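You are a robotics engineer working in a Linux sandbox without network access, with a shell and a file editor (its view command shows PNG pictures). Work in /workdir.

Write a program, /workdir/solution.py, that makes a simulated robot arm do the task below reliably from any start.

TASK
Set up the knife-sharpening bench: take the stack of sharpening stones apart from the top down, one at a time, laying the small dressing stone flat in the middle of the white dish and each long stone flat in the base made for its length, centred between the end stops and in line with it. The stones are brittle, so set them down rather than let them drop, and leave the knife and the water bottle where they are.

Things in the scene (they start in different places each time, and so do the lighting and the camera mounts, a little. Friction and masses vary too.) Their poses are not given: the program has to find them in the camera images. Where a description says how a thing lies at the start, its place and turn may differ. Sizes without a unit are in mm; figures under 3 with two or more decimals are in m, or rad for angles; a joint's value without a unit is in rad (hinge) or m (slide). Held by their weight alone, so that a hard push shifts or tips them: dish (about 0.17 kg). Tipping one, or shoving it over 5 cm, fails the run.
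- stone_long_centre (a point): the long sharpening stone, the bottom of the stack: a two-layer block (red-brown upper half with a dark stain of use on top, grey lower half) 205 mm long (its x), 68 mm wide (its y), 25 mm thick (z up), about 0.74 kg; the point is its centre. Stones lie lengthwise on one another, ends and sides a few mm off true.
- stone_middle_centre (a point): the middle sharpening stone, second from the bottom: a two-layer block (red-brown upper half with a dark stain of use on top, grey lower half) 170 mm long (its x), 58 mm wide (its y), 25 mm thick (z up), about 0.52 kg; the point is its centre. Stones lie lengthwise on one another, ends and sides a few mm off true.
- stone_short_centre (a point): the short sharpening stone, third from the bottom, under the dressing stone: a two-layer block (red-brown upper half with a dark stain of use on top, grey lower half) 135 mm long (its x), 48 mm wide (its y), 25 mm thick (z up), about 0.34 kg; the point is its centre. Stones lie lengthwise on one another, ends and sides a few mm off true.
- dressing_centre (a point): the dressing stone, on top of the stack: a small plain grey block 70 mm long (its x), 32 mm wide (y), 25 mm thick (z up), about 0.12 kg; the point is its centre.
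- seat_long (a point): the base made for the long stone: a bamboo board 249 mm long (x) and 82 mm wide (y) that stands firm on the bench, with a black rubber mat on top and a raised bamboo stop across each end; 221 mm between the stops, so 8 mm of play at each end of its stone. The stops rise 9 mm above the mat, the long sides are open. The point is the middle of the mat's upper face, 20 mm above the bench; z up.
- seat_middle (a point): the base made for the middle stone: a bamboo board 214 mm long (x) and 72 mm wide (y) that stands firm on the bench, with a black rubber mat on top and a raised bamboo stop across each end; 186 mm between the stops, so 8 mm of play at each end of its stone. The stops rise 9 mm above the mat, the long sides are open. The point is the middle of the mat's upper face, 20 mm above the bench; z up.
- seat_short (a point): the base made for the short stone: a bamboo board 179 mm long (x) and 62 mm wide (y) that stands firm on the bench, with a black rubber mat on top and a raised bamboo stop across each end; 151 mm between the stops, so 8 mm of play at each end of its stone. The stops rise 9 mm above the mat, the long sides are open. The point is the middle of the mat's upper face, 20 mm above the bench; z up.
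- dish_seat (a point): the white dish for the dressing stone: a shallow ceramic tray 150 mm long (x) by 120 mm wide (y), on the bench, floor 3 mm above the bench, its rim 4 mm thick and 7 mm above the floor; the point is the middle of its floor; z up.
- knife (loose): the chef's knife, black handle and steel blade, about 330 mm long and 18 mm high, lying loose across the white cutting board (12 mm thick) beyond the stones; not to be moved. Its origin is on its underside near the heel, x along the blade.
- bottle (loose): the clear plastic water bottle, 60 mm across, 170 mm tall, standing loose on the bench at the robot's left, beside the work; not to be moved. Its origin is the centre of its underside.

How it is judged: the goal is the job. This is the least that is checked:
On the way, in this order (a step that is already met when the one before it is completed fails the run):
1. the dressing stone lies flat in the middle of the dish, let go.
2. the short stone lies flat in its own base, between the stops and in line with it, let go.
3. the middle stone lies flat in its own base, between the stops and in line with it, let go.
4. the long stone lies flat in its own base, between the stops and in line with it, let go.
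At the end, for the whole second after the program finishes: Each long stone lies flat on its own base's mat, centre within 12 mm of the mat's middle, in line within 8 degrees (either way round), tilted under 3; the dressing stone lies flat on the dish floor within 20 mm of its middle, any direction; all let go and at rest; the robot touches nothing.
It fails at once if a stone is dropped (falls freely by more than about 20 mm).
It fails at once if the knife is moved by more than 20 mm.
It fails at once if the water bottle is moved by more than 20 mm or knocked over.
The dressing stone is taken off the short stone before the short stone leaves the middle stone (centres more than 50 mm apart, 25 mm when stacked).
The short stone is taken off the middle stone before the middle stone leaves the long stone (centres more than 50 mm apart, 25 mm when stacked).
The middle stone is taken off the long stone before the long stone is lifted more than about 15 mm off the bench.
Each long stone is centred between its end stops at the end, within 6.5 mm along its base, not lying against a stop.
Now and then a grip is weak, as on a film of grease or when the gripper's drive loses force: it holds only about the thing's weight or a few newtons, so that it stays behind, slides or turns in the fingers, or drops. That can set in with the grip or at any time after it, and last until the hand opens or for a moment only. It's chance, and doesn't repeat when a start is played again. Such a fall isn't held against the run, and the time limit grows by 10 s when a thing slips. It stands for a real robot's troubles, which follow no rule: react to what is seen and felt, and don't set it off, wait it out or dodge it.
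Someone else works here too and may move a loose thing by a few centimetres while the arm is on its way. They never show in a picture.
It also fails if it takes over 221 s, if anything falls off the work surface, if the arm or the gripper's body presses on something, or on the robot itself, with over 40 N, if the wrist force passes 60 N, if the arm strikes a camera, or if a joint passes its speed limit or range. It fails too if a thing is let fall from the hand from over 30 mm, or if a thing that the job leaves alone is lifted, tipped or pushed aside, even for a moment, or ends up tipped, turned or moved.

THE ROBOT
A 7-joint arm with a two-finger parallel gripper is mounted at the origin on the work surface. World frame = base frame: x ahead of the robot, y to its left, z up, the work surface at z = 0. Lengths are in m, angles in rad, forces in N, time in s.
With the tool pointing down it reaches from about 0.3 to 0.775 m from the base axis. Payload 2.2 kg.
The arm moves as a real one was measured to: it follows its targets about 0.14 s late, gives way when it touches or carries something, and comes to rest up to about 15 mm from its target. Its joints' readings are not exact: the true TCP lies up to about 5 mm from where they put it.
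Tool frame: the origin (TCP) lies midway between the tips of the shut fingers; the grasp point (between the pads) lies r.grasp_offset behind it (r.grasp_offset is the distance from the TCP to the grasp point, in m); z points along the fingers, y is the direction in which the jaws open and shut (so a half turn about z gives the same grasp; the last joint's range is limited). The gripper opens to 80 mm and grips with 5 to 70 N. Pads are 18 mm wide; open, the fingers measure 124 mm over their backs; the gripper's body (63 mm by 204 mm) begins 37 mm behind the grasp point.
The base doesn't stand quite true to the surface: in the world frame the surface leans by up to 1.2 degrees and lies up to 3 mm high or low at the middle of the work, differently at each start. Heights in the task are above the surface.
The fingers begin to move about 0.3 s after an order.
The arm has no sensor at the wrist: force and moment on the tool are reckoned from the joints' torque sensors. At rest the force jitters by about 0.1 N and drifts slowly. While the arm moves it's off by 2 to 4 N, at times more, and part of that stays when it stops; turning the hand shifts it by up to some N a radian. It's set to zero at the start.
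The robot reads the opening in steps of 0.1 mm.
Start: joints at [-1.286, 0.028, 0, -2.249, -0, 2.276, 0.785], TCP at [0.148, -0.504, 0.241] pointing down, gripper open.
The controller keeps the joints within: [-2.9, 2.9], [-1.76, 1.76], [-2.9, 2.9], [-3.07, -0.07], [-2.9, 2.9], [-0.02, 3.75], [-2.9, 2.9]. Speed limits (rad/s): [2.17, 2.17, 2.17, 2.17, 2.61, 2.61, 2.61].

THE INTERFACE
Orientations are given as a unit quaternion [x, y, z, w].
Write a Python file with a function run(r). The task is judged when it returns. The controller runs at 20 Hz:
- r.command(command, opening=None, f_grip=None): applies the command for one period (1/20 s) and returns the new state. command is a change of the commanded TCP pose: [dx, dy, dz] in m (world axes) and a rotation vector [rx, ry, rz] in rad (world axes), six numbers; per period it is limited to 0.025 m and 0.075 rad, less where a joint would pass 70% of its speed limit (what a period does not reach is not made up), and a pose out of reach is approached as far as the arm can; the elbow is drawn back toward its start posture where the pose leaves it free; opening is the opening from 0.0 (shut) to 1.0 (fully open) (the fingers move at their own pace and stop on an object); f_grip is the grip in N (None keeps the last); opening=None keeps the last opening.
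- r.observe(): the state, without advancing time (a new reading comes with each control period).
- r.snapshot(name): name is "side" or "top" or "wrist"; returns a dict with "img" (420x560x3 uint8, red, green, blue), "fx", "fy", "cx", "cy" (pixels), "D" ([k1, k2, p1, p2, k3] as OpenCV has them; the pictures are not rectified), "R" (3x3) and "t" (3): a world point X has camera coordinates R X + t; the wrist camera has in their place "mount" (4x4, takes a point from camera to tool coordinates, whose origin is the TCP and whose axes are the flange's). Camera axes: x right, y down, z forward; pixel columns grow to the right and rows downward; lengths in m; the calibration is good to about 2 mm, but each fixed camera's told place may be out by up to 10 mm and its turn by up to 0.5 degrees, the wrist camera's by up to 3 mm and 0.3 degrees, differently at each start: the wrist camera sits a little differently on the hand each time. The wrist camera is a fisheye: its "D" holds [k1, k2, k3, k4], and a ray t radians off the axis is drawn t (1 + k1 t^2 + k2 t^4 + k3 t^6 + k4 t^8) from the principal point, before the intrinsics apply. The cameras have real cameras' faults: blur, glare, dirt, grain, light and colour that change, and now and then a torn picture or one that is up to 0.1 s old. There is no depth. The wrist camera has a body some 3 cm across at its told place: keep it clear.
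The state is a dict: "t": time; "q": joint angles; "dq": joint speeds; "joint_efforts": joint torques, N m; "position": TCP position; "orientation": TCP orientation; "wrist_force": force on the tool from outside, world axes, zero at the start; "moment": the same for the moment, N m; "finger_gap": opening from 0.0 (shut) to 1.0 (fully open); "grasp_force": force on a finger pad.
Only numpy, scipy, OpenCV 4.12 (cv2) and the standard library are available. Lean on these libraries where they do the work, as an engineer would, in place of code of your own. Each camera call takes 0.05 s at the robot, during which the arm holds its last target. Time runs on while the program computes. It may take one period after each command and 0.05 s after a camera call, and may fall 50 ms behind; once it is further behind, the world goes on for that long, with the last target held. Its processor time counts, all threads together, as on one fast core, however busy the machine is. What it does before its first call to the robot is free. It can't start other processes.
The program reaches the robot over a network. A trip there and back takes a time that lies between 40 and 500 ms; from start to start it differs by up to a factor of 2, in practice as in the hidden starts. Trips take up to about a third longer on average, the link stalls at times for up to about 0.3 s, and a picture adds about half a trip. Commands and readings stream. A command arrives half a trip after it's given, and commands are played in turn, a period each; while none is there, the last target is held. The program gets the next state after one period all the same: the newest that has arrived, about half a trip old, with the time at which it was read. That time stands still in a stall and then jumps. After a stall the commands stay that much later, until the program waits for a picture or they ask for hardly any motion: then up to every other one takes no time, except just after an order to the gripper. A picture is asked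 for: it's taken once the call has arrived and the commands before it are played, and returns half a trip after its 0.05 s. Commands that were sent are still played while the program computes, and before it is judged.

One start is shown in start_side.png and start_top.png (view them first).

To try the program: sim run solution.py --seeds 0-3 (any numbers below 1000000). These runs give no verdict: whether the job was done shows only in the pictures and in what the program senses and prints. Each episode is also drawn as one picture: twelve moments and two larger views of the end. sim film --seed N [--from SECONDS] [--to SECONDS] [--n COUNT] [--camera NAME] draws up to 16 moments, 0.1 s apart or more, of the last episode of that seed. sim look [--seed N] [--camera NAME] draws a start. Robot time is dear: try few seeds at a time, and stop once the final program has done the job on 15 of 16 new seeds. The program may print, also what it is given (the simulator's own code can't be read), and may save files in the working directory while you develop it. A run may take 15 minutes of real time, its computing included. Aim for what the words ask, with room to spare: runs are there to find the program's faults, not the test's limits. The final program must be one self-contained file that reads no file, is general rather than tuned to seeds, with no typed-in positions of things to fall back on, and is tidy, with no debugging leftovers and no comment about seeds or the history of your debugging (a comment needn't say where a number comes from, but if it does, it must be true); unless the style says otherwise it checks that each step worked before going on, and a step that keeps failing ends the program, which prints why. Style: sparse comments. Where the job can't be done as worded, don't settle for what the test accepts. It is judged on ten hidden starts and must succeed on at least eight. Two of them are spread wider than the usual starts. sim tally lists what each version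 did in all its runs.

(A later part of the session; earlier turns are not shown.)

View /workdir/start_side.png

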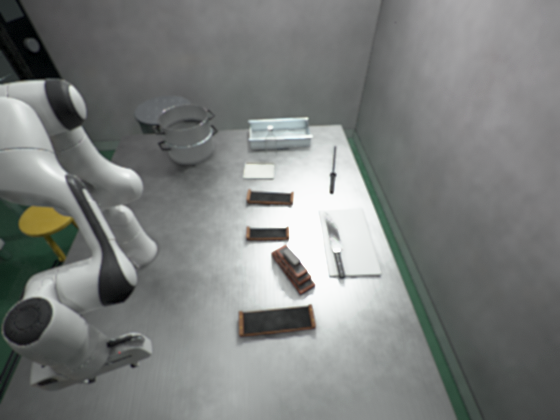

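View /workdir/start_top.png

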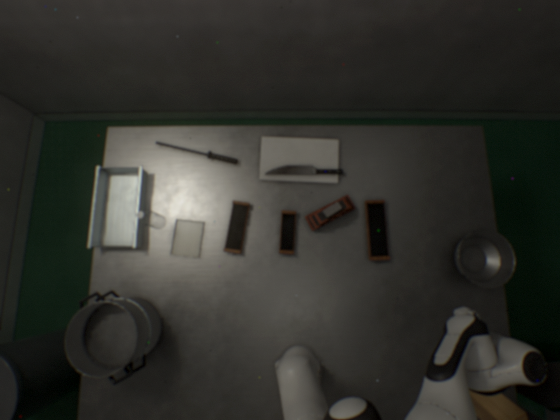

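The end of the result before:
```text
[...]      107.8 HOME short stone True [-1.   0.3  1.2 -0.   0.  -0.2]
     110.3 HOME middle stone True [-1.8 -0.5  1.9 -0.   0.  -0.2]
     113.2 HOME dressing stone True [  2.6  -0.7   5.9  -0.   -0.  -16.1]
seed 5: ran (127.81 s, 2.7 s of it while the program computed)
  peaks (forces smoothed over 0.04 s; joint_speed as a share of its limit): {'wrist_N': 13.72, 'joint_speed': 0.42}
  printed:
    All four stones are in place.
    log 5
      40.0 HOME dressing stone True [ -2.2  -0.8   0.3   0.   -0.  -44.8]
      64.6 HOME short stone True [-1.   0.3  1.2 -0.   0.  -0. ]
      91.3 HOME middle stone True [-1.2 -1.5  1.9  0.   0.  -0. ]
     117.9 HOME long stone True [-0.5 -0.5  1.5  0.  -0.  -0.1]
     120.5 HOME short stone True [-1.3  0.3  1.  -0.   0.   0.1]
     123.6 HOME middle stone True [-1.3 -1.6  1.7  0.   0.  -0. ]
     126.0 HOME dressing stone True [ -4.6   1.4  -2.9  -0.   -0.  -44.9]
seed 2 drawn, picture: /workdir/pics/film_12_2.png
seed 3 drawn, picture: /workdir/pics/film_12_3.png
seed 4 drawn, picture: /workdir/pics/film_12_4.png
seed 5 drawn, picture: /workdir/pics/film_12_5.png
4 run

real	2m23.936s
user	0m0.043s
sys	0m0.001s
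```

```bash
cd /workdir; grep -E "LOOK|grip (T|F)|update_home|HOME|loose" data/run7.txt | cut -c1-170 | sed -n 4,125p
```

```bash
cd /workdir; grep -E "LOOK|grip (T|F)|update_home|HOME|loose" data/run6.txt | cut -c1-170 | awk '$1>95 && $1<110 || ($1>20 && $1<40)'; grep -h touch_down data/run[4-7].txt | cut -c1-135
```

View /workdir/pics/film_12_2.png

```text
  13.6 LOOK 3 view_from_above tool [636.3 140.7 144.4   0.    0.2  95.5] err [-0.4 -1.7 -0.9 -0.2  0.  -0.3] F [-2.8  0.3  0.2] bias [ 2.6  0.7 -3.3] gap 80.0 gf 0
  13.6 HOME dressing stone False [178.3 175.8  75.    0.   -0.  -74.1]
  16.2 LOOK 4 pick tool [633.  214.8 107.8   0.3   0.1  98.7] err [ 0.3 -1.5 -0.4 -0.6 -0.2  0.2] F [-2.5  1.2  1. ] bias [ 1.7  0.8 -3.9] gap 62.0 gf 0
  18.5 LOOK 5 pick tool [633.3 216.7  83.    0.5  -0.3  98.3] err [ 0.2 -1.1 -0.1 -0.3 -0.  -0.1] F [-1.7  1.3  1.3] bias [ 1.5  0.7 -4.1] gap 62.0 gf 0
  26.3 LOOK 6 view_from_above tool [647.1 146.3 197.   -0.1   0.5  98.2] err [ 2.6 -1.5  1.8 -0.5 -0.2 -0.1] F [-1.3  0.4 -0.8] bias [ 1.5  0.7 -4.1] gap 62.0 gf 0
  26.3     loose dressing stone True [634.3 217.4  75.4   0.4  -0.6  98.2]
  28.6 LOOK 7 view_from_above tool [644.3 149.2 161.9   0.1   0.2  98.2] err [-0.1  1.2 -1.5 -0.2  0.1  0. ] F [-1.   0.8  0.3] bias [ 1.5  0.4 -3.1] gap 62.0 gf 0
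  28.6     loose dressing stone True [634.5 217.6  75.4   0.4  -0.6  98.5]
  28.6 HOME dressing stone False [180.3 177.1  75.2   0.    0.  -74.1]
  31.4 LOOK 8 pick tool [634.5 218.3 108.1   0.4  -0.7  98.8] err [-0.3  1.  -0.3  0.1  0.   0.3] F [-1.6  0.2 -0.3] bias [ 2.1  0.6 -4. ] gap 62.0 gf 0
  33.6 LOOK 9 pick tool [635.2 217.8  83.5   0.4  -0.4  98.3] err [ 0.2 -1.   0.1 -0.1 -0.   0. ] F [-2.7  0.2  0.2] bias [ 1.8  0.9 -4.2] gap 62.0 gf 0
  36.7 LOOK 10 lift tool [635.5 217.9 104.    0.4  -0.4  98.3] err [ 0.5 -0.9  0.6 -0.2 -0.   0. ] F [-3.1  0.5 -1.2] bias [ 1.8  0.9 -4.2] gap 31.4 gf 60
  36.7   grip True [ 1.1 -0.  -8.2 -0.  -0.1  0. ] to seat [180.7 178.6  95.7  -0.   -0.  -74.2]
  39.8 LOOK 11 place tool [431.4  64.1 105.    0.7  -0.4  82.5] err [-0.7 -0.8  1.   0.1  0.1 -0. ] F [-1.5 -0.1 -1.7] bias [ 2.2  1.  -3.8] gap 31.4 gf 60
  39.8   grip True [ 1.1 -0.  -8.2 -0.  -0.1  0. ] to seat [-1.6 -0.2 96.1  0.1  0.  90. ]
  42.0 LOOK 12 place tool [452.2  55.8 103.7   0.6  -0.3  82.3] err [-0.3  0.5 -1.4  0.1 -0.  -0.3] F [-2.5  0.9 -1.5] bias [ 1.8  0.4 -2.9] gap 31.4 gf 60
  42.0   grip True [ 1.1 -0.  -8.2 -0.  -0.1  0. ] to seat [-1.3  1.1 95.1  0.1 -0.  89.7]
  44.6 LOOK 13 place tool [453.   56.7  47.    0.6  -0.4  82.3] err [ 0.4  0.7 -1.5  0.1  0.  -0.3] F [-1.7  0.4 -1.7] bias [ 1.4  0.4 -4.1] gap 31.4 gf 60
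  44.6   grip True [ 1.1 -0.  -8.2 -0.  -0.1  0. ] to seat [-0.1  1.1 38.5  0.1 -0.1 89.7]
  46.8 LOOK 14 place tool [452.5  56.3  23.7   0.6  -0.4  82.3] err [-0.2  0.3  0.2  0.2  0.  -0.2] F [-1.4  1.4 -1.3] bias [ 2.   0.7 -5.6] gap 31.4 gf 60
  46.8   grip True [ 1.1 -0.  -8.2 -0.  -0.1  0. ] to seat [-0.4  0.4 15.2  0.1 -0.1 89.8]
  49.3 LOOK 15 touch_down tool [452.7  56.3   9.    0.5  -0.4  82.3] err [-0.2  0.   4.7  0.2 -0.1 -0.2] F [-2.3  0.2  1.7] bias [ 1.7  0.5 -5.5] gap 31.4 gf 60
  54.6 LOOK 16 view_from_above tool [445.2 -13.8  93.3  -0.2   0.3  82.5] err [ 1.7 -1.8  2.1 -0.3 -0.2  0.2] F [-1.5  0.8  0.1] bias [ 1.7  0.5 -5.5] gap 62.0 gf 0
  54.6 HOME dressing stone True [ 0.3  5.2  2.8  0.   0.  89.5]
  57.9 LOOK 17 view_from_above tool [637.3 143.7 122.8  -0.    0.1  95.8] err [-0.6  0.3 -0.6 -0.1 -0.   0. ] F [-2.4  0.8  0.1] bias [ 2.8  0.4 -3.6] gap 62.0 gf 0
  57.9 HOME short stone False [108.5 510.   32.8   0.   -0.  -88.1]
  60.5 LOOK 18 pick tool [630.1 213.1  82.5   0.4  -0.2  96.1] err [-0.2  0.3 -0.1 -0.3 -0.1  0.4] F [-3.2  0.2 -0.3] bias [ 1.9  0.7 -4.1] gap 78.0 gf 0
  62.6 LOOK 19 pick tool [631.1 211.8  57.3   0.4  -0.3  95.8] err [ 0.5 -1.6  0.  -0.3 -0.1  0.2] F [-1.3  1.3  0.3] bias [ 1.5  1.4 -4.2] gap 78.0 gf 0
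  65.8 LOOK 20 lift tool [630.6 211.5  76.6   0.6  -0.2  95.6] err [ 0.  -1.8 -0.6 -0.4  0.1 -0. ] F [-2.3  0.3 -3.6] bias [ 1.5  1.4 -4.2] gap 47.3 gf 60
  65.8   grip True [ 2.1 -0.4 -7.8 -0.  -0.3 -0.2] to seat [109.1 510.6  52.   -0.1   0.  -88.4]
  69.3 LOOK 21 place tool [ 550.5 -298.6   74.9    1.8    0.9    4.2] err [-2.4  3.8 -2.2  1.2  0.2  0.2] F [-0.2  0.7 -3.2] bias [ 1.9  1.  -4.5] gap 47.5 gf 40
  69.3   grip True [ 2.  -0.4 -8.  -0.  -0.3 -0.1] to seat [-2.7  4.6 53.7  1.2  0.2  0.4]
  71.4 LOOK 22 place tool [ 550.  -300.4   39.     0.7    0.8    3.9] err [-3.   2.  -0.1  0.2  0.1  0.1] F [-1.1  1.6 -2.5] bias [ 4.5 -1.  -6.2] gap 47.5 gf 40
  71.4   grip True [ 2.  -0.4 -7.9 -0.  -0.3 -0. ] to seat [-3.   2.3 17.9  0.2  0.1  0.1]
  71.4     fit update_home short base [ 557.3 -304.4   -7.     0.5    0.5    3.8] d [ 2.5 -2.2 -0.   0.   0.  -0. ] 0.99
  73.2 LOOK 23 place tool [ 552.3 -302.4   40.5    0.6    0.8    3.8] err [-3.3  2.   1.5  0.   0.1  0. ] F [-0.4  1.4 -2.4] bias [ 5.2 -1.5 -6.6] gap 47.5 gf 40
  73.2   grip True [ 2.  -0.4 -8.  -0.  -0.3 -0. ] to seat [-3.4  2.4 19.4  0.1  0.1  0. ]
  73.2     fit update_home short base [ 556.5 -304.    -8.4    0.5    0.5    3.7] d [-0.8  0.5 -1.4  0.  -0.  -0.1] 0.93
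  75.1 LOOK 24 place tool [ 551.6 -302.2   27.2    0.6    0.9    3.7] err [-3.2  1.7  0.6  0.   0.1  0. ] F [-0.8  1.2 -2.7] bias [ 4.4 -1.  -6.4] gap 47.5 gf 40
  75.1   grip True [ 2.  -0.4 -7.9 -0.  -0.3 -0.1] to seat [-3.2  2.   7.7  0.1  0.1 -0. ]
  75.1     fit update_home short base [ 557.  -304.1   -8.4    0.5    0.5    3.7] d [ 0.5 -0.1 -0.   0.  -0.  -0. ] 0.95
  76.7 LOOK 25 place tool [ 553.7 -303.2   27.9    0.5    0.7    3.8] err [-1.6  0.8  1.5 -0.  -0.  -0. ] F [-0.4  1.5 -2.9] bias [ 2.6  0.1 -5.8] gap 47.5 gf 40
  76.7   grip True [ 2.  -0.4 -7.9 -0.  -0.3 -0. ] to seat [-1.6  1.   8.4 -0.  -0.   0. ]
  76.7     fit update_home short base [ 556.8 -304.    -8.3    0.5    0.5    3.6] d [-0.2  0.2  0.1  0.  -0.  -0.1] 1.00
  78.6 LOOK 26 touch_down tool [ 553.3 -302.9   19.8    0.5    0.7    3.7] err [-1.8  1.   4.1  0.  -0.   0. ] F [-1.9  1.   0.4] bias [ 2.6  0.1 -5.8] gap 47.5 gf 40
  83.5 LOOK 27 view_from_above tool [ 485.7 -308.3   88.2   -0.2   -0.2    3.4] err [ 0.3 -1.1  3.6 -0.1 -0.2 -0.3] F [-0.5  1.8 -1.1] bias [ 2.6  0.1 -5.8] gap 78.0 gf 0
  83.5     fit update_home short base [ 556.3 -303.6   -9.6    0.5    0.5    3.8] d [-0.5  0.4 -1.3  0.   0.   0.1] 0.98
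  83.5 HOME short stone True [-2.6  1.1  1.6 -0.   0.  -0. ]
  87.2 LOOK 28 view_from_above tool [636.8 140.9  95.8   0.5   1.3  96.9] err [-2.3 -2.5 -1.7 -1.4  0.3 -0.2] F [-2.1  1.3  0.8] bias [ 2.1 -0.4 -3.5] gap 78.0 gf 0
  87.2 HOME middle stone False [ 61.8 341.3   7.4   0.   -0.  -72.8]
  89.8 LOOK 29 pick tool [626.  211.8  56.8   0.5  -0.4  98.7] err [-3.  -0.7 -0.5 -0.2  0.1 -0. ] F [-2.   0.7 -0. ] bias [ 5.7  1.7 -5. ] gap 80.0 gf 0
  91.9 LOOK 30 pick tool [626.2 212.9  32.1   0.5  -0.6  98.8] err [-2.8 -0.7  0.2 -0.   0.1 -0. ] F [-1.9  0.2  0.4] bias [ 5.6  2.2 -5.3] gap 80.0 gf 0
  94.9 LOOK 31 lift tool [625.9 212.7  50.8   0.7  -0.5  98.8] err [-3.1 -1.  -1.  -0.1  0.2 -0. ] F [-1.5  1.1 -4.3] bias [ 5.6  2.2 -5.3] gap 57.3 gf 60
  94.9   grip True [ 0.6 -0.3 -8.1 -0.   0.  -0. ] to seat [ 58.5 341.6  25.8  -0.3   0.1 -72.9]
  98.8 LOOK 32 place tool [ 515.6 -112.9   52.3    1.5    1.3   -8.1] err [-1.9  2.6  0.2  1.1  0.5  0.3] F [-0.3  0.5 -4.6] bias [ 1.7  0.9 -6.1] gap 57.3 gf 60
  98.8   grip True [ 0.3 -0.4 -7.7 -0.   0.  -0.2] to seat [-2.9  2.6 29.4  1.   0.7  0.1]
 100.7 LOOK 33 place tool [ 516.1 -114.6   40.1    0.6    0.8   -8.1] err [-1.8  0.8 -0.7  0.2  0.2  0.1] F [ 0.1  0.4 -4.6] bias [ 2.1 -0.1 -6.9] gap 57.3 gf 60
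 100.7   grip True [ 0.3 -0.4 -7.6 -0.   0.  -0.2] to seat [-2.1  0.7 17.2  0.1  0.3  0.1]
 100.7     fit update_home middle base [ 519.6 -115.6   -6.7    0.4    0.6   -8.4] d [ 1.8  0.3 -1.8  0.   0.  -0. ] 1.00
 102.5 LOOK 34 place tool [ 516.3 -114.5   28.4    0.4    0.6   -8.2] err [-3.3  0.8  0.5  0.   0.1  0. ] F [-0.   0.6 -4.8] bias [ 3.2 -0.5 -7.4] gap 57.3 gf 60
 102.5   grip True [ 0.4 -0.4 -8.  -0.   0.  -0.1] to seat [-3.4  0.4  7.1 -0.   0.1  0.2]
 102.5     fit update_home middle base [ 519.9 -115.2   -6.6    0.4    0.6   -8.5] d [ 0.2  0.4  0.1  0.  -0.  -0. ] 0.98
 104.2 LOOK 35 place tool [ 517.5 -114.4   28.6    0.4    0.6   -8.4] err [-2.4  0.5  0.3  0.   0.1  0. ] F [ 0.4  0.9 -4.4] bias [ 3.2 -0.4 -7.1] gap 57.3 gf 60
 104.2   grip True [ 0.4 -0.4 -8.  -0.   0.  -0. ] to seat [-2.5  0.2  7.2 -0.   0.1  0. ]
 104.2     fit update_home middle base [ 519.7 -115.1   -6.6    0.4    0.6   -8.5] d [-0.2  0.1  0.1 -0.  -0.  -0. ] 1.00
 105.8 LOOK 36 place tool [ 517.5 -114.4   28.4    0.4    0.7   -8.4] err [-2.2  0.5 -0.   0.   0.1  0. ] F [-0.1  0.5 -4.1] bias [ 3.2 -0.3 -7.1] gap 57.3 gf 60
 105.8   grip True [ 0.4 -0.4 -8.  -0.   0.  -0.1] to seat [-2.3  0.2  6.9 -0.   0.1 -0. ]
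 105.8     fit update_home middle base [ 519.7 -115.    -6.3    0.4    0.6   -8.5] d [-0.   0.1  0.3 -0.  -0.  -0. ] 1.00
 107.4 LOOK 37 place tool [ 517.8 -114.4   28.4    0.4    0.7   -8.5] err [-1.8  0.4 -0.3  0.   0.1 -0. ] F [-0.5  1.6 -3.9] bias [ 2.9 -0.2 -7. ] gap 57.3 gf 60
 107.4   grip True [ 0.4 -0.4 -8.  -0.   0.  -0. ] to seat [-2.   0.1  6.7 -0.   0.1  0. ]
 107.4     fit update_home middle base [ 519.8 -114.9   -6.4    0.4    0.6   -8.5] d [ 0.   0.  -0.1 -0.  -0.  -0. ] 1.00
 108.9 LOOK 38 place tool [ 518.1 -114.4   28.5    0.4    0.7   -8.5] err [-1.6  0.3 -0.1  0.   0.1 -0. ] F [-0.3  1.2 -4.1] bias [ 2.5 -0.  -6.9] gap 57.3 gf 60
 108.9   grip True [ 0.4 -0.4 -7.9 -0.   0.  -0. ] to seat [-1.7  0.1  6.9 -0.   0.1 -0. ]
 108.9     fit update_home middle base [ 519.8 -114.9   -6.3    0.4    0.6   -8.5] d [-0.   0.   0.1 -0.  -0.  -0. ] 1.00
 110.7 LOOK 39 touch_down tool [ 517.8 -114.3   22.6    0.4    0.5   -8.5] err [-1.8  0.3  4.9  0.  -0.   0. ] F [-3.   1.2 -0.9] bias [ 2.1  0.1 -6.8] gap 57.3 gf 60
 115.1 LOOK 40 view_from_above tool [ 450.2 -103.2   91.4    0.1   -0.3   -8.5] err [ 1.2  0.9  4.7  0.  -0.3  0. ] F [ 0.7 -0.4 -0.7] bias [ 2.1  0.1 -6.8] gap 80.0 gf 0
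 115.1     fit update_home middle base [ 519.2 -114.7   -6.8    0.4    0.6   -8.4] d [-0.6  0.1 -0.5  0.   0.   0.1] 0.88
 115.1 HOME middle stone True [-2.8 -0.1  1.1 -0.   0.  -0.2]
 119.0 LOOK 41 view_from_above tool [631.3 144.7  69.2   0.3   1.5  95.2] err [-1.8 -3.8 -2.3 -1.5  0.2 -0.1] F [-1.5  1.3  0.8] bias [ 2.1  0.5 -3.1] gap 80.0 gf 0
 119.0 HOME long stone False [ 159.2 -207.4  -19.7   -0.    -0.   -73.8]
 121.6 LOOK 42 pick tool [625.1 217.   30.5   0.6  -0.4  95.3] err [-1.3 -0.9 -0.8 -0.2  0.1 -0.1] F [-2.4  1.4  0.1] bias [ 2.1  1.1 -4.5] gap 80.0 gf 0
 123.2 LOOK 43 pick tool [626.2 218.4  31.2   0.6  -0.5  95.4] err [-1.  -0.3 -0.8 -0.   0.1 -0. ] F [-2.2  0.9 -0. ] bias [ 2.6  1.3 -4.3] gap 80.0 gf 0
 125.4 LOOK 44 pick tool [625.5 218.4   7.    0.6  -0.5  95.4] err [-1.4 -0.3 -0.1  0.   0.1  0. ] F [-2.5 -1.   0.6] bias [ 2.9  1.4 -4.6] gap 80.0 gf 0
 128.3 LOOK 45 lift tool [624.1 217.8  23.    0.9  -0.4  95.4] err [-2.8 -0.9 -4.1 -0.1  0.4  0. ] F [-0.9  1.4 -7.5] bias [ 2.9  1.4 -4.6] gap 67.2 gf 60
 128.3   grip True [ 0.6 -0.4 -7.8 -0.   0.1 -0.1] to seat [ 157.  -207.4   -2.8   -0.5    0.1  -73.9]
 132.3 LOOK 46 place tool [508.8 450.3  55.7  -0.5  -0.9 169.3] err [-0.7 -0.6 -2.4  0.1  0.2 -0. ] F [-2.  -0.4 -7.1] bias [ 0.1  0.5 -7.7] gap 67.2 gf 60
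 132.3   grip True [ 0.7 -0.5 -7.7 -0.   0.1 -0. ] to seat [-1.  -0.5 26.9  0.1  0.2  0. ]
 134.2 LOOK 47 place tool [509.5 450.8  44.6  -0.4  -0.7 169.3] err [-0.1 -0.1 -2.2  0.   0.   0. ] F [-2.1 -1.4 -7. ] bias [-1.7 -1.6 -7.4] gap 67.2 gf 60
 134.2   grip True [ 0.7 -0.5 -7.7 -0.   0.1 -0.1] to seat [-0.3  0.  15.8  0.   0.   0. ]
 134.2     fit update_home long base [514.5 453.2  -0.8   0.4   0.6 -10.8] d [ 5.4  2.5 -1.8  0.  -0.   0. ] 0.67
 135.9 LOOK 48 place tool [513.2 451.4  45.9  -0.3  -0.8 169.5] err [-2.2 -0.9  1.  -0.   0.1  0.2] F [-3.5 -0.7 -6.6] bias [ 0.  -0.2 -9. ] gap 67.2 gf 60
 135.9   grip True [ 0.7 -0.5 -7.7 -0.   0.1 -0.1] to seat [-2.2 -1.2 19.  -0.   0.1  0.2]
 135.9     fit update_home long base [514.2 453.3  -0.8   0.4   0.6 -10.8] d [-0.3  0.1 -0.   0.  -0.   0. ] 0.67
 137.7 LOOK 49 place tool [513.2 451.   34.2  -0.2  -0.8 169.3] err [-1.9 -1.5  0.3 -0.1  0.1  0. ] F [-2.9 -0.7 -6.8] bias [-0.1  0.1 -8.9] gap 67.2 gf 60
 137.7   grip True [ 0.7 -0.5 -7.7 -0.   0.1 -0.1] to seat [-1.7 -1.7  7.3 -0.1  0.1  0. ]
 137.7     fit update_home long base [514.4 453.6  -0.3   0.4   0.6 -10.8] d [ 0.2  0.3  0.5 -0.   0.  -0. ] 1.00
 139.3 LOOK 50 place tool [514.5 451.9  34.7  -0.3  -0.7 169.3] err [-0.8 -0.8  0.3  0.   0.  -0. ] F [-3.3 -1.1 -7.7] bias [-0.9 -0.6 -8.5] gap 67.2 gf 60
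 139.3   grip True [ 0.8 -0.5 -7.7 -0.1  0.1 -0.1] to seat [-0.7 -0.9  7.2  0.   0.  -0. ]
 139.3     fit update_home long base [514.5 453.5  -0.2   0.4   0.6 -10.7] d [ 0.  -0.1  0.1  0.  -0.   0. ] 1.00
 141.3 LOOK 51 touch_down tool [514.4 452.   30.1  -0.2  -0.6 169.3] err [-1.  -0.6  6.6 -0.1 -0.1 -0. ] F [-4.3 -1.6 -2.4] bias [-1.  -0.8 -8.5] gap 67.2 gf 60
 149.2 LOOK 52 view_from_above tool [447.1 470.9  99.8   1.2   0.7 -10.7] err [2.1 4.8 7.  1.3 0.5 0. ] F [-0.   0.9 -0.6] bias [-1.  -0.8 -8.5] gap 80.0 gf 0
 149.2     fit update_home long base [511.4 452.8   1.1   0.4   0.6 -10.8] d [-2.9 -1.2  1.3 -0.   0.  -0. ] 0.91
 149.2 HOME long stone True [-1.1 -0.9  1.7 -0.  -0.  -0. ]
 154.0 LOOK 53 view_from_above tool [445.5 -11.9  79.   -0.6  -0.2  81.9] err [ 2.2 -0.9  2.8  0.1 -0.6 -0.3] F [-0.9  0.7 -0.3] bias [ 3.   1.5 -5. ] gap 80.0 gf 0
 154.0 HOME dressing stone True [-0.   3.1 -3.   0.   0.  89.4]
 157.7 LOOK 54 view_from_above tool [ 447.4 -104.6   87.4   -0.    -0.3   -8.5] err [-0.2 -0.7  0.  -0.1 -0.3  0.1] F [ 0.7  1.3 -0.3] bias [ 2.9  0.4 -4.5] gap 80.0 gf 0
 157.7     fit update_home middle base [ 519.  -114.9   -7.1    0.4    0.6   -8.4] d [-0.2 -0.2 -0.3  0.   0.   0. ] 0.98
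 157.7 HOME middle stone True [-2.4  0.   1.1 -0.   0.  -0.3]
 160.6 LOOK 55 view_from_above tool [ 484.7 -308.2   86.3   -0.5   -0.4    3.6] err [ 0.7 -1.1  1.3 -0.5 -0.5 -0.1] F [-0.5  0.5 -0. ] bias [ 2.8 -0.2 -4.6] gap 80.0 gf 0
 160.6     fit update_home short base [ 555.9 -303.9   -9.5    0.5    0.5    3.8] d [-0.4 -0.3  0.1  0.  -0.   0.1] 0.99
 160.6 HOME short stone True [-2.6  1.1  1.5 -0.   0.  -0.1]
```

```text
  20.2 LOOK 6 lift tool [ 583.5 -302.6   98.3    0.5    0.   -46.5] err [ 0.   0.1  1.2 -0.  -0.1 -0. ] F [-0.6  0.6 -1.7] bias [ 2.4  0.2 -4.6] gap 31.4 gf 60
  20.2   grip True [ 0.5 -0.  -8.1 -0.   0.  -0. ] to seat [ 243.9 -489.9   93.4    0.    -0.   -41.9]
  23.6 LOOK 7 place tool [377.8 203.4  97.2  -0.1   0.1  10.1] err [-2.4 -2.1 -1.1 -0.5  0.4 -0.3] F [-0.5 -0.5 -2.9] bias [ 2.2  0.4 -3.7] gap 31.4 gf 60
  23.6   grip True [ 0.5 -0.  -8.1 -0.   0.  -0. ] to seat [-1.9 -1.7 89.8 -0.5  0.5 14.7]
  25.8 LOOK 8 place tool [379.2 205.1  45.1   0.   -0.2  10.8] err [-0.3 -1.  -2.2 -0.4  0.2  0.2] F [-1.6 -0.8 -2.2] bias [ 1.7  0.5 -5.2] gap 31.4 gf 60
  25.8   grip True [ 0.5 -0.  -8.1 -0.   0.  -0. ] to seat [-0.1 -0.8 37.8 -0.3  0.2 15.2]
  27.8 LOOK 9 place tool [384.1 202.5  25.9   0.   -0.5  11.1] err [-0.2 -0.7  0.4 -0.3 -0.1  0.3] F [-2.1 -1.2 -3. ] bias [ 2.1  1.  -6.9] gap 31.4 gf 60
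  27.8   grip True [ 0.5 -0.  -8.1 -0.   0.  -0. ] to seat [-0.1 -0.6 15.4 -0.3 -0.1 15.3]
  30.0 LOOK 10 touch_down tool [379.5 204.2   7.4   0.3  -0.4  10. ] err [-0.7  0.5  1.  -0.1 -0.  -0.6] F [-0.2 -0.1 -0.8] bias [ 1.4  1.3 -6.9] gap 31.4 gf 60
  31.5 LOOK 11 touch_down tool [379.6 204.    4.7   0.3  -0.5  10.4] err [-0.6  0.4  2.4 -0.  -0.1 -0.2] F [-1.4 -0.3 -0.7] bias [ 1.4  1.3 -6.9] gap 31.4 gf 60
  32.9 LOOK 12 touch_down tool [380.  204.2   4.7   0.3  -0.6  10.6] err [-0.1  0.5  6.3  0.  -0.2 -0. ] F [-2.9 -1.1  2.2] bias [ 1.4  1.3 -6.9] gap 31.4 gf 60
  37.9 LOOK 13 view_from_above tool [313.  191.1  88.4   0.1  -0.1  10.8] err [ 1.2 -0.3  3.4  0.1 -0.1  0.2] F [-0.1 -0.3 -1.4] bias [ 1.4  1.3 -6.9] gap 62.0 gf 0
  37.9 HOME dressing stone False [ 3.  -2.1  6.   0.  -0.  16.1]
  95.9 LOOK 36 lift tool [ 580.1 -300.7   46.8    0.3    0.5  -50.2] err [-2.4  1.5 -1.   0.2  0.3  0. ] F [ 0.8  0.  -5.6] bias [ 3.5 -0.3 -4.8] gap 57.2 gf 60
  95.9   grip True [ 2.7 -0.4 -7.4 -0.  -0.2 -0. ] to seat [166.7  92.8  26.3  -0.    0.3 -51.1]
  98.6 LOOK 37 place tool [ 412.3 -398.9   47.6    0.6    0.1    0.7] err [-1.4 -1.   0.6  0.2  0.2 -0.3] F [-0.3 -0.3 -6.6] bias [ 1.   1.1 -5.8] gap 57.2 gf 60
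  98.6   grip True [ 2.8 -0.4 -7.3 -0.  -0.2 -0. ] to seat [-1.2 -0.6 28.7  0.2  0.2 -0.3]
 100.3 LOOK 38 place tool [ 412.  -398.1   36.3   -0.     0.4    1. ] err [-1.6 -0.1 -0.6 -0.4  0.5  0.1] F [-1.9 -0.3 -5.2] bias [ 1.7  0.6 -5.1] gap 57.2 gf 60
 100.3   grip True [ 2.9 -0.4 -7.3 -0.  -0.2 -0. ] to seat [-1.5  0.  17.4 -0.4  0.5  0.1]
 100.3     fit update_home middle base [ 417.4 -400.4   -9.8    0.4   -0.3    0.9] d [ 0.8 -2.3 -1.4  0.  -0.  -0.1] 0.99
 101.9 LOOK 39 place tool [ 413.5 -400.7   24.8    0.3   -0.     0.9] err [-0.9 -0.4  0.3 -0.1  0.  -0. ] F [-0.3 -0.4 -5.5] bias [ 1.3  1.5 -5.5] gap 57.2 gf 60
 101.9   grip True [ 2.9 -0.4 -7.3 -0.  -0.2 -0. ] to seat [-0.9 -0.4  7.3 -0.1  0.   0. ]
 101.9     fit update_home middle base [ 417.7 -400.5   -9.4    0.4   -0.3    0.8] d [ 0.3 -0.1  0.4 -0.  -0.  -0. ] 0.99
 103.5 LOOK 40 touch_down tool [ 412.6 -401.6   19.1   -0.2    0.4    1.1] err [-2.1 -1.3  5.2 -0.6  0.5  0.2] F [-2.9  1.1 -1. ] bias [ 0.9  1.9 -5.2] gap 57.2 gf 60
 107.8 LOOK 41 view_from_above tool [ 346.  -405.4   87.1   -0.4    0.     1. ] err [ 0.6 -2.6  3.5 -0.4  0.  -0. ] F [-0.8 -0.5 -1.4] bias [ 0.9  1.9 -5.2] gap 80.0 gf 0
 107.8     fit update_home middle base [ 417.7 -399.2  -10.6    0.4   -0.3    1. ] d [ 0.   1.3 -1.2  0.  -0.   0.1] 0.82
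 107.8 HOME middle stone False [-3.3 -1.5  1.6  0.  -0.   0.2]
  29.4 LOOK 10 touch_down tool [ 557.5 -428.8   11.6   -0.1    0.2  -11.7] err [-0.3  0.2  5.1 -0.1 -0.1 -0. ] F [1.9 0.7 1.6] bias [ 3
  54.3 LOOK 20 touch_down tool [466.   22.5  25.6   0.1   0.2  -2.9] err [-0.6  0.4  6.1  0.1 -0.1  0.1] F [-2.3  0.1  7.7] bias [ 0.9 
  76.8 LOOK 29 touch_down tool [ 430.3 -165.9   29.6    0.1    0.3    0. ] err [ 0.5 -0.5  7.3  0.  -0.1 -0.1] F [-2.5  1.8  6.6] bias 
 100.6 LOOK 39 touch_down tool [375.2 410.3  27.2   0.1   0.3  -7.9] err [-1.   0.7  6.8  0.1  0.   0.1] F [ 1.4 -1.5 -2.8] bias [ 0.3 
  33.4 LOOK 11 touch_down tool [ 543.7 -203.5    2.4   -0.2    0.6  -56.1] err [-0.1  0.4  3.5  0.2 -0.1 -0.4] F [-0.5 -0.9  0. ] bias 
  34.9 LOOK 12 touch_down tool [ 543.7 -203.6    2.4   -0.1    0.7  -56.1] err [-0.1  0.3  7.5  0.3 -0.2 -0.4] F [-0.8 -0.5  2.5] bias 
  60.5 LOOK 21 touch_down tool [496.5 332.4  29.    0.5   0.6   9.2] err [-0.2 -0.1  4.8  0.  -0.1 -0.1] F [-3.1 -2.3  2.3] bias [ 0.7 
  86.7 LOOK 31 touch_down tool [571.3 -52.4  21.5  -0.1   1.1  -6.3] err [-0.3 -1.3  5.  -0.4 -0.1 -0.1] F [-2.5 -1.4  1.5] bias [-0.  
 113.3 LOOK 41 touch_down tool [486.3 124.7  24.3   0.1   0.7 -11.2] err [-0.7 -0.6  5.3 -0.1 -0.1 -0.1] F [-4.9 -2.7  3.4] bias [ 0.2 
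  30.0 LOOK 10 touch_down tool [379.5 204.2   7.4   0.3  -0.4  10. ] err [-0.7  0.5  1.  -0.1 -0.  -0.6] F [-0.2 -0.1 -0.8] bias [ 1.4 
  31.5 LOOK 11 touch_down tool [379.6 204.    4.7   0.3  -0.5  10.4] err [-0.6  0.4  2.4 -0.  -0.1 -0.2] F [-1.4 -0.3 -0.7] bias [ 1.4 
  32.9 LOOK 12 touch_down tool [380.  204.2   4.7   0.3  -0.6  10.6] err [-0.1  0.5  6.3  0.  -0.2 -0. ] F [-2.9 -1.1  2.2] bias [ 1.4 
  52.8 LOOK 20 touch_down tool [380.3 203.5  10.6   0.4  -0.6  10.6] err [-0.4  0.   4.   0.1 -0.2  0. ] F [-2.1 -0.8 -0.1] bias [ 2.4 
  80.3 LOOK 31 touch_down tool [423.5 353.4  22.8   0.3  -0.6  11.9] err [-1.  -0.8  5.1  0.  -0.1 -0. ] F [-3.6 -2.5  1.9] bias [ 1.6 
 103.5 LOOK 40 touch_down tool [ 412.6 -401.6   19.1   -0.2    0.4    1.1] err [-2.1 -1.3  5.2 -0.6  0.5  0.2] F [-2.9  1.1 -1. ] bias 
 121.5 LOOK 48 touch_down tool [ 417.3 -399.    19.4    0.4   -0.2    1. ] err [-0.2  0.9  5.  -0.   0.   0.2] F [-1.8  1.5 -1.5] bias 
 145.7 LOOK 58 touch_down tool [430.2 -33.7  21.7   0.4  -0.3  -8.1] err [-1.1  0.   5.5 -0.1 -0.1 -0. ] F [-7.2  0.7  4.9] bias [ 0.2 
  49.3 LOOK 15 touch_down tool [452.7  56.3   9.    0.5  -0.4  82.3] err [-0.2  0.   4.7  0.2 -0.1 -0.2] F [-2.3  0.2  1.7] bias [ 1.7 
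  78.6 LOOK 26 touch_down tool [ 553.3 -302.9   19.8    0.5    0.7    3.7] err [-1.8  1.   4.1  0.  -0.   0. ] F [-1.9  1.   0.4] bias 
 110.7 LOOK 39 touch_down tool [ 517.8 -114.3   22.6    0.4    0.5   -8.5] err [-1.8  0.3  4.9  0.  -0.   0. ] F [-3.   1.2 -0.9] bias 
 141.3 LOOK 51 touch_down tool [514.4 452.   30.1  -0.2  -0.6 169.3] err [-1.  -0.6  6.6 -0.1 -0.1 -0. ] F [-4.3 -1.6 -2.4] bias [-1.
```

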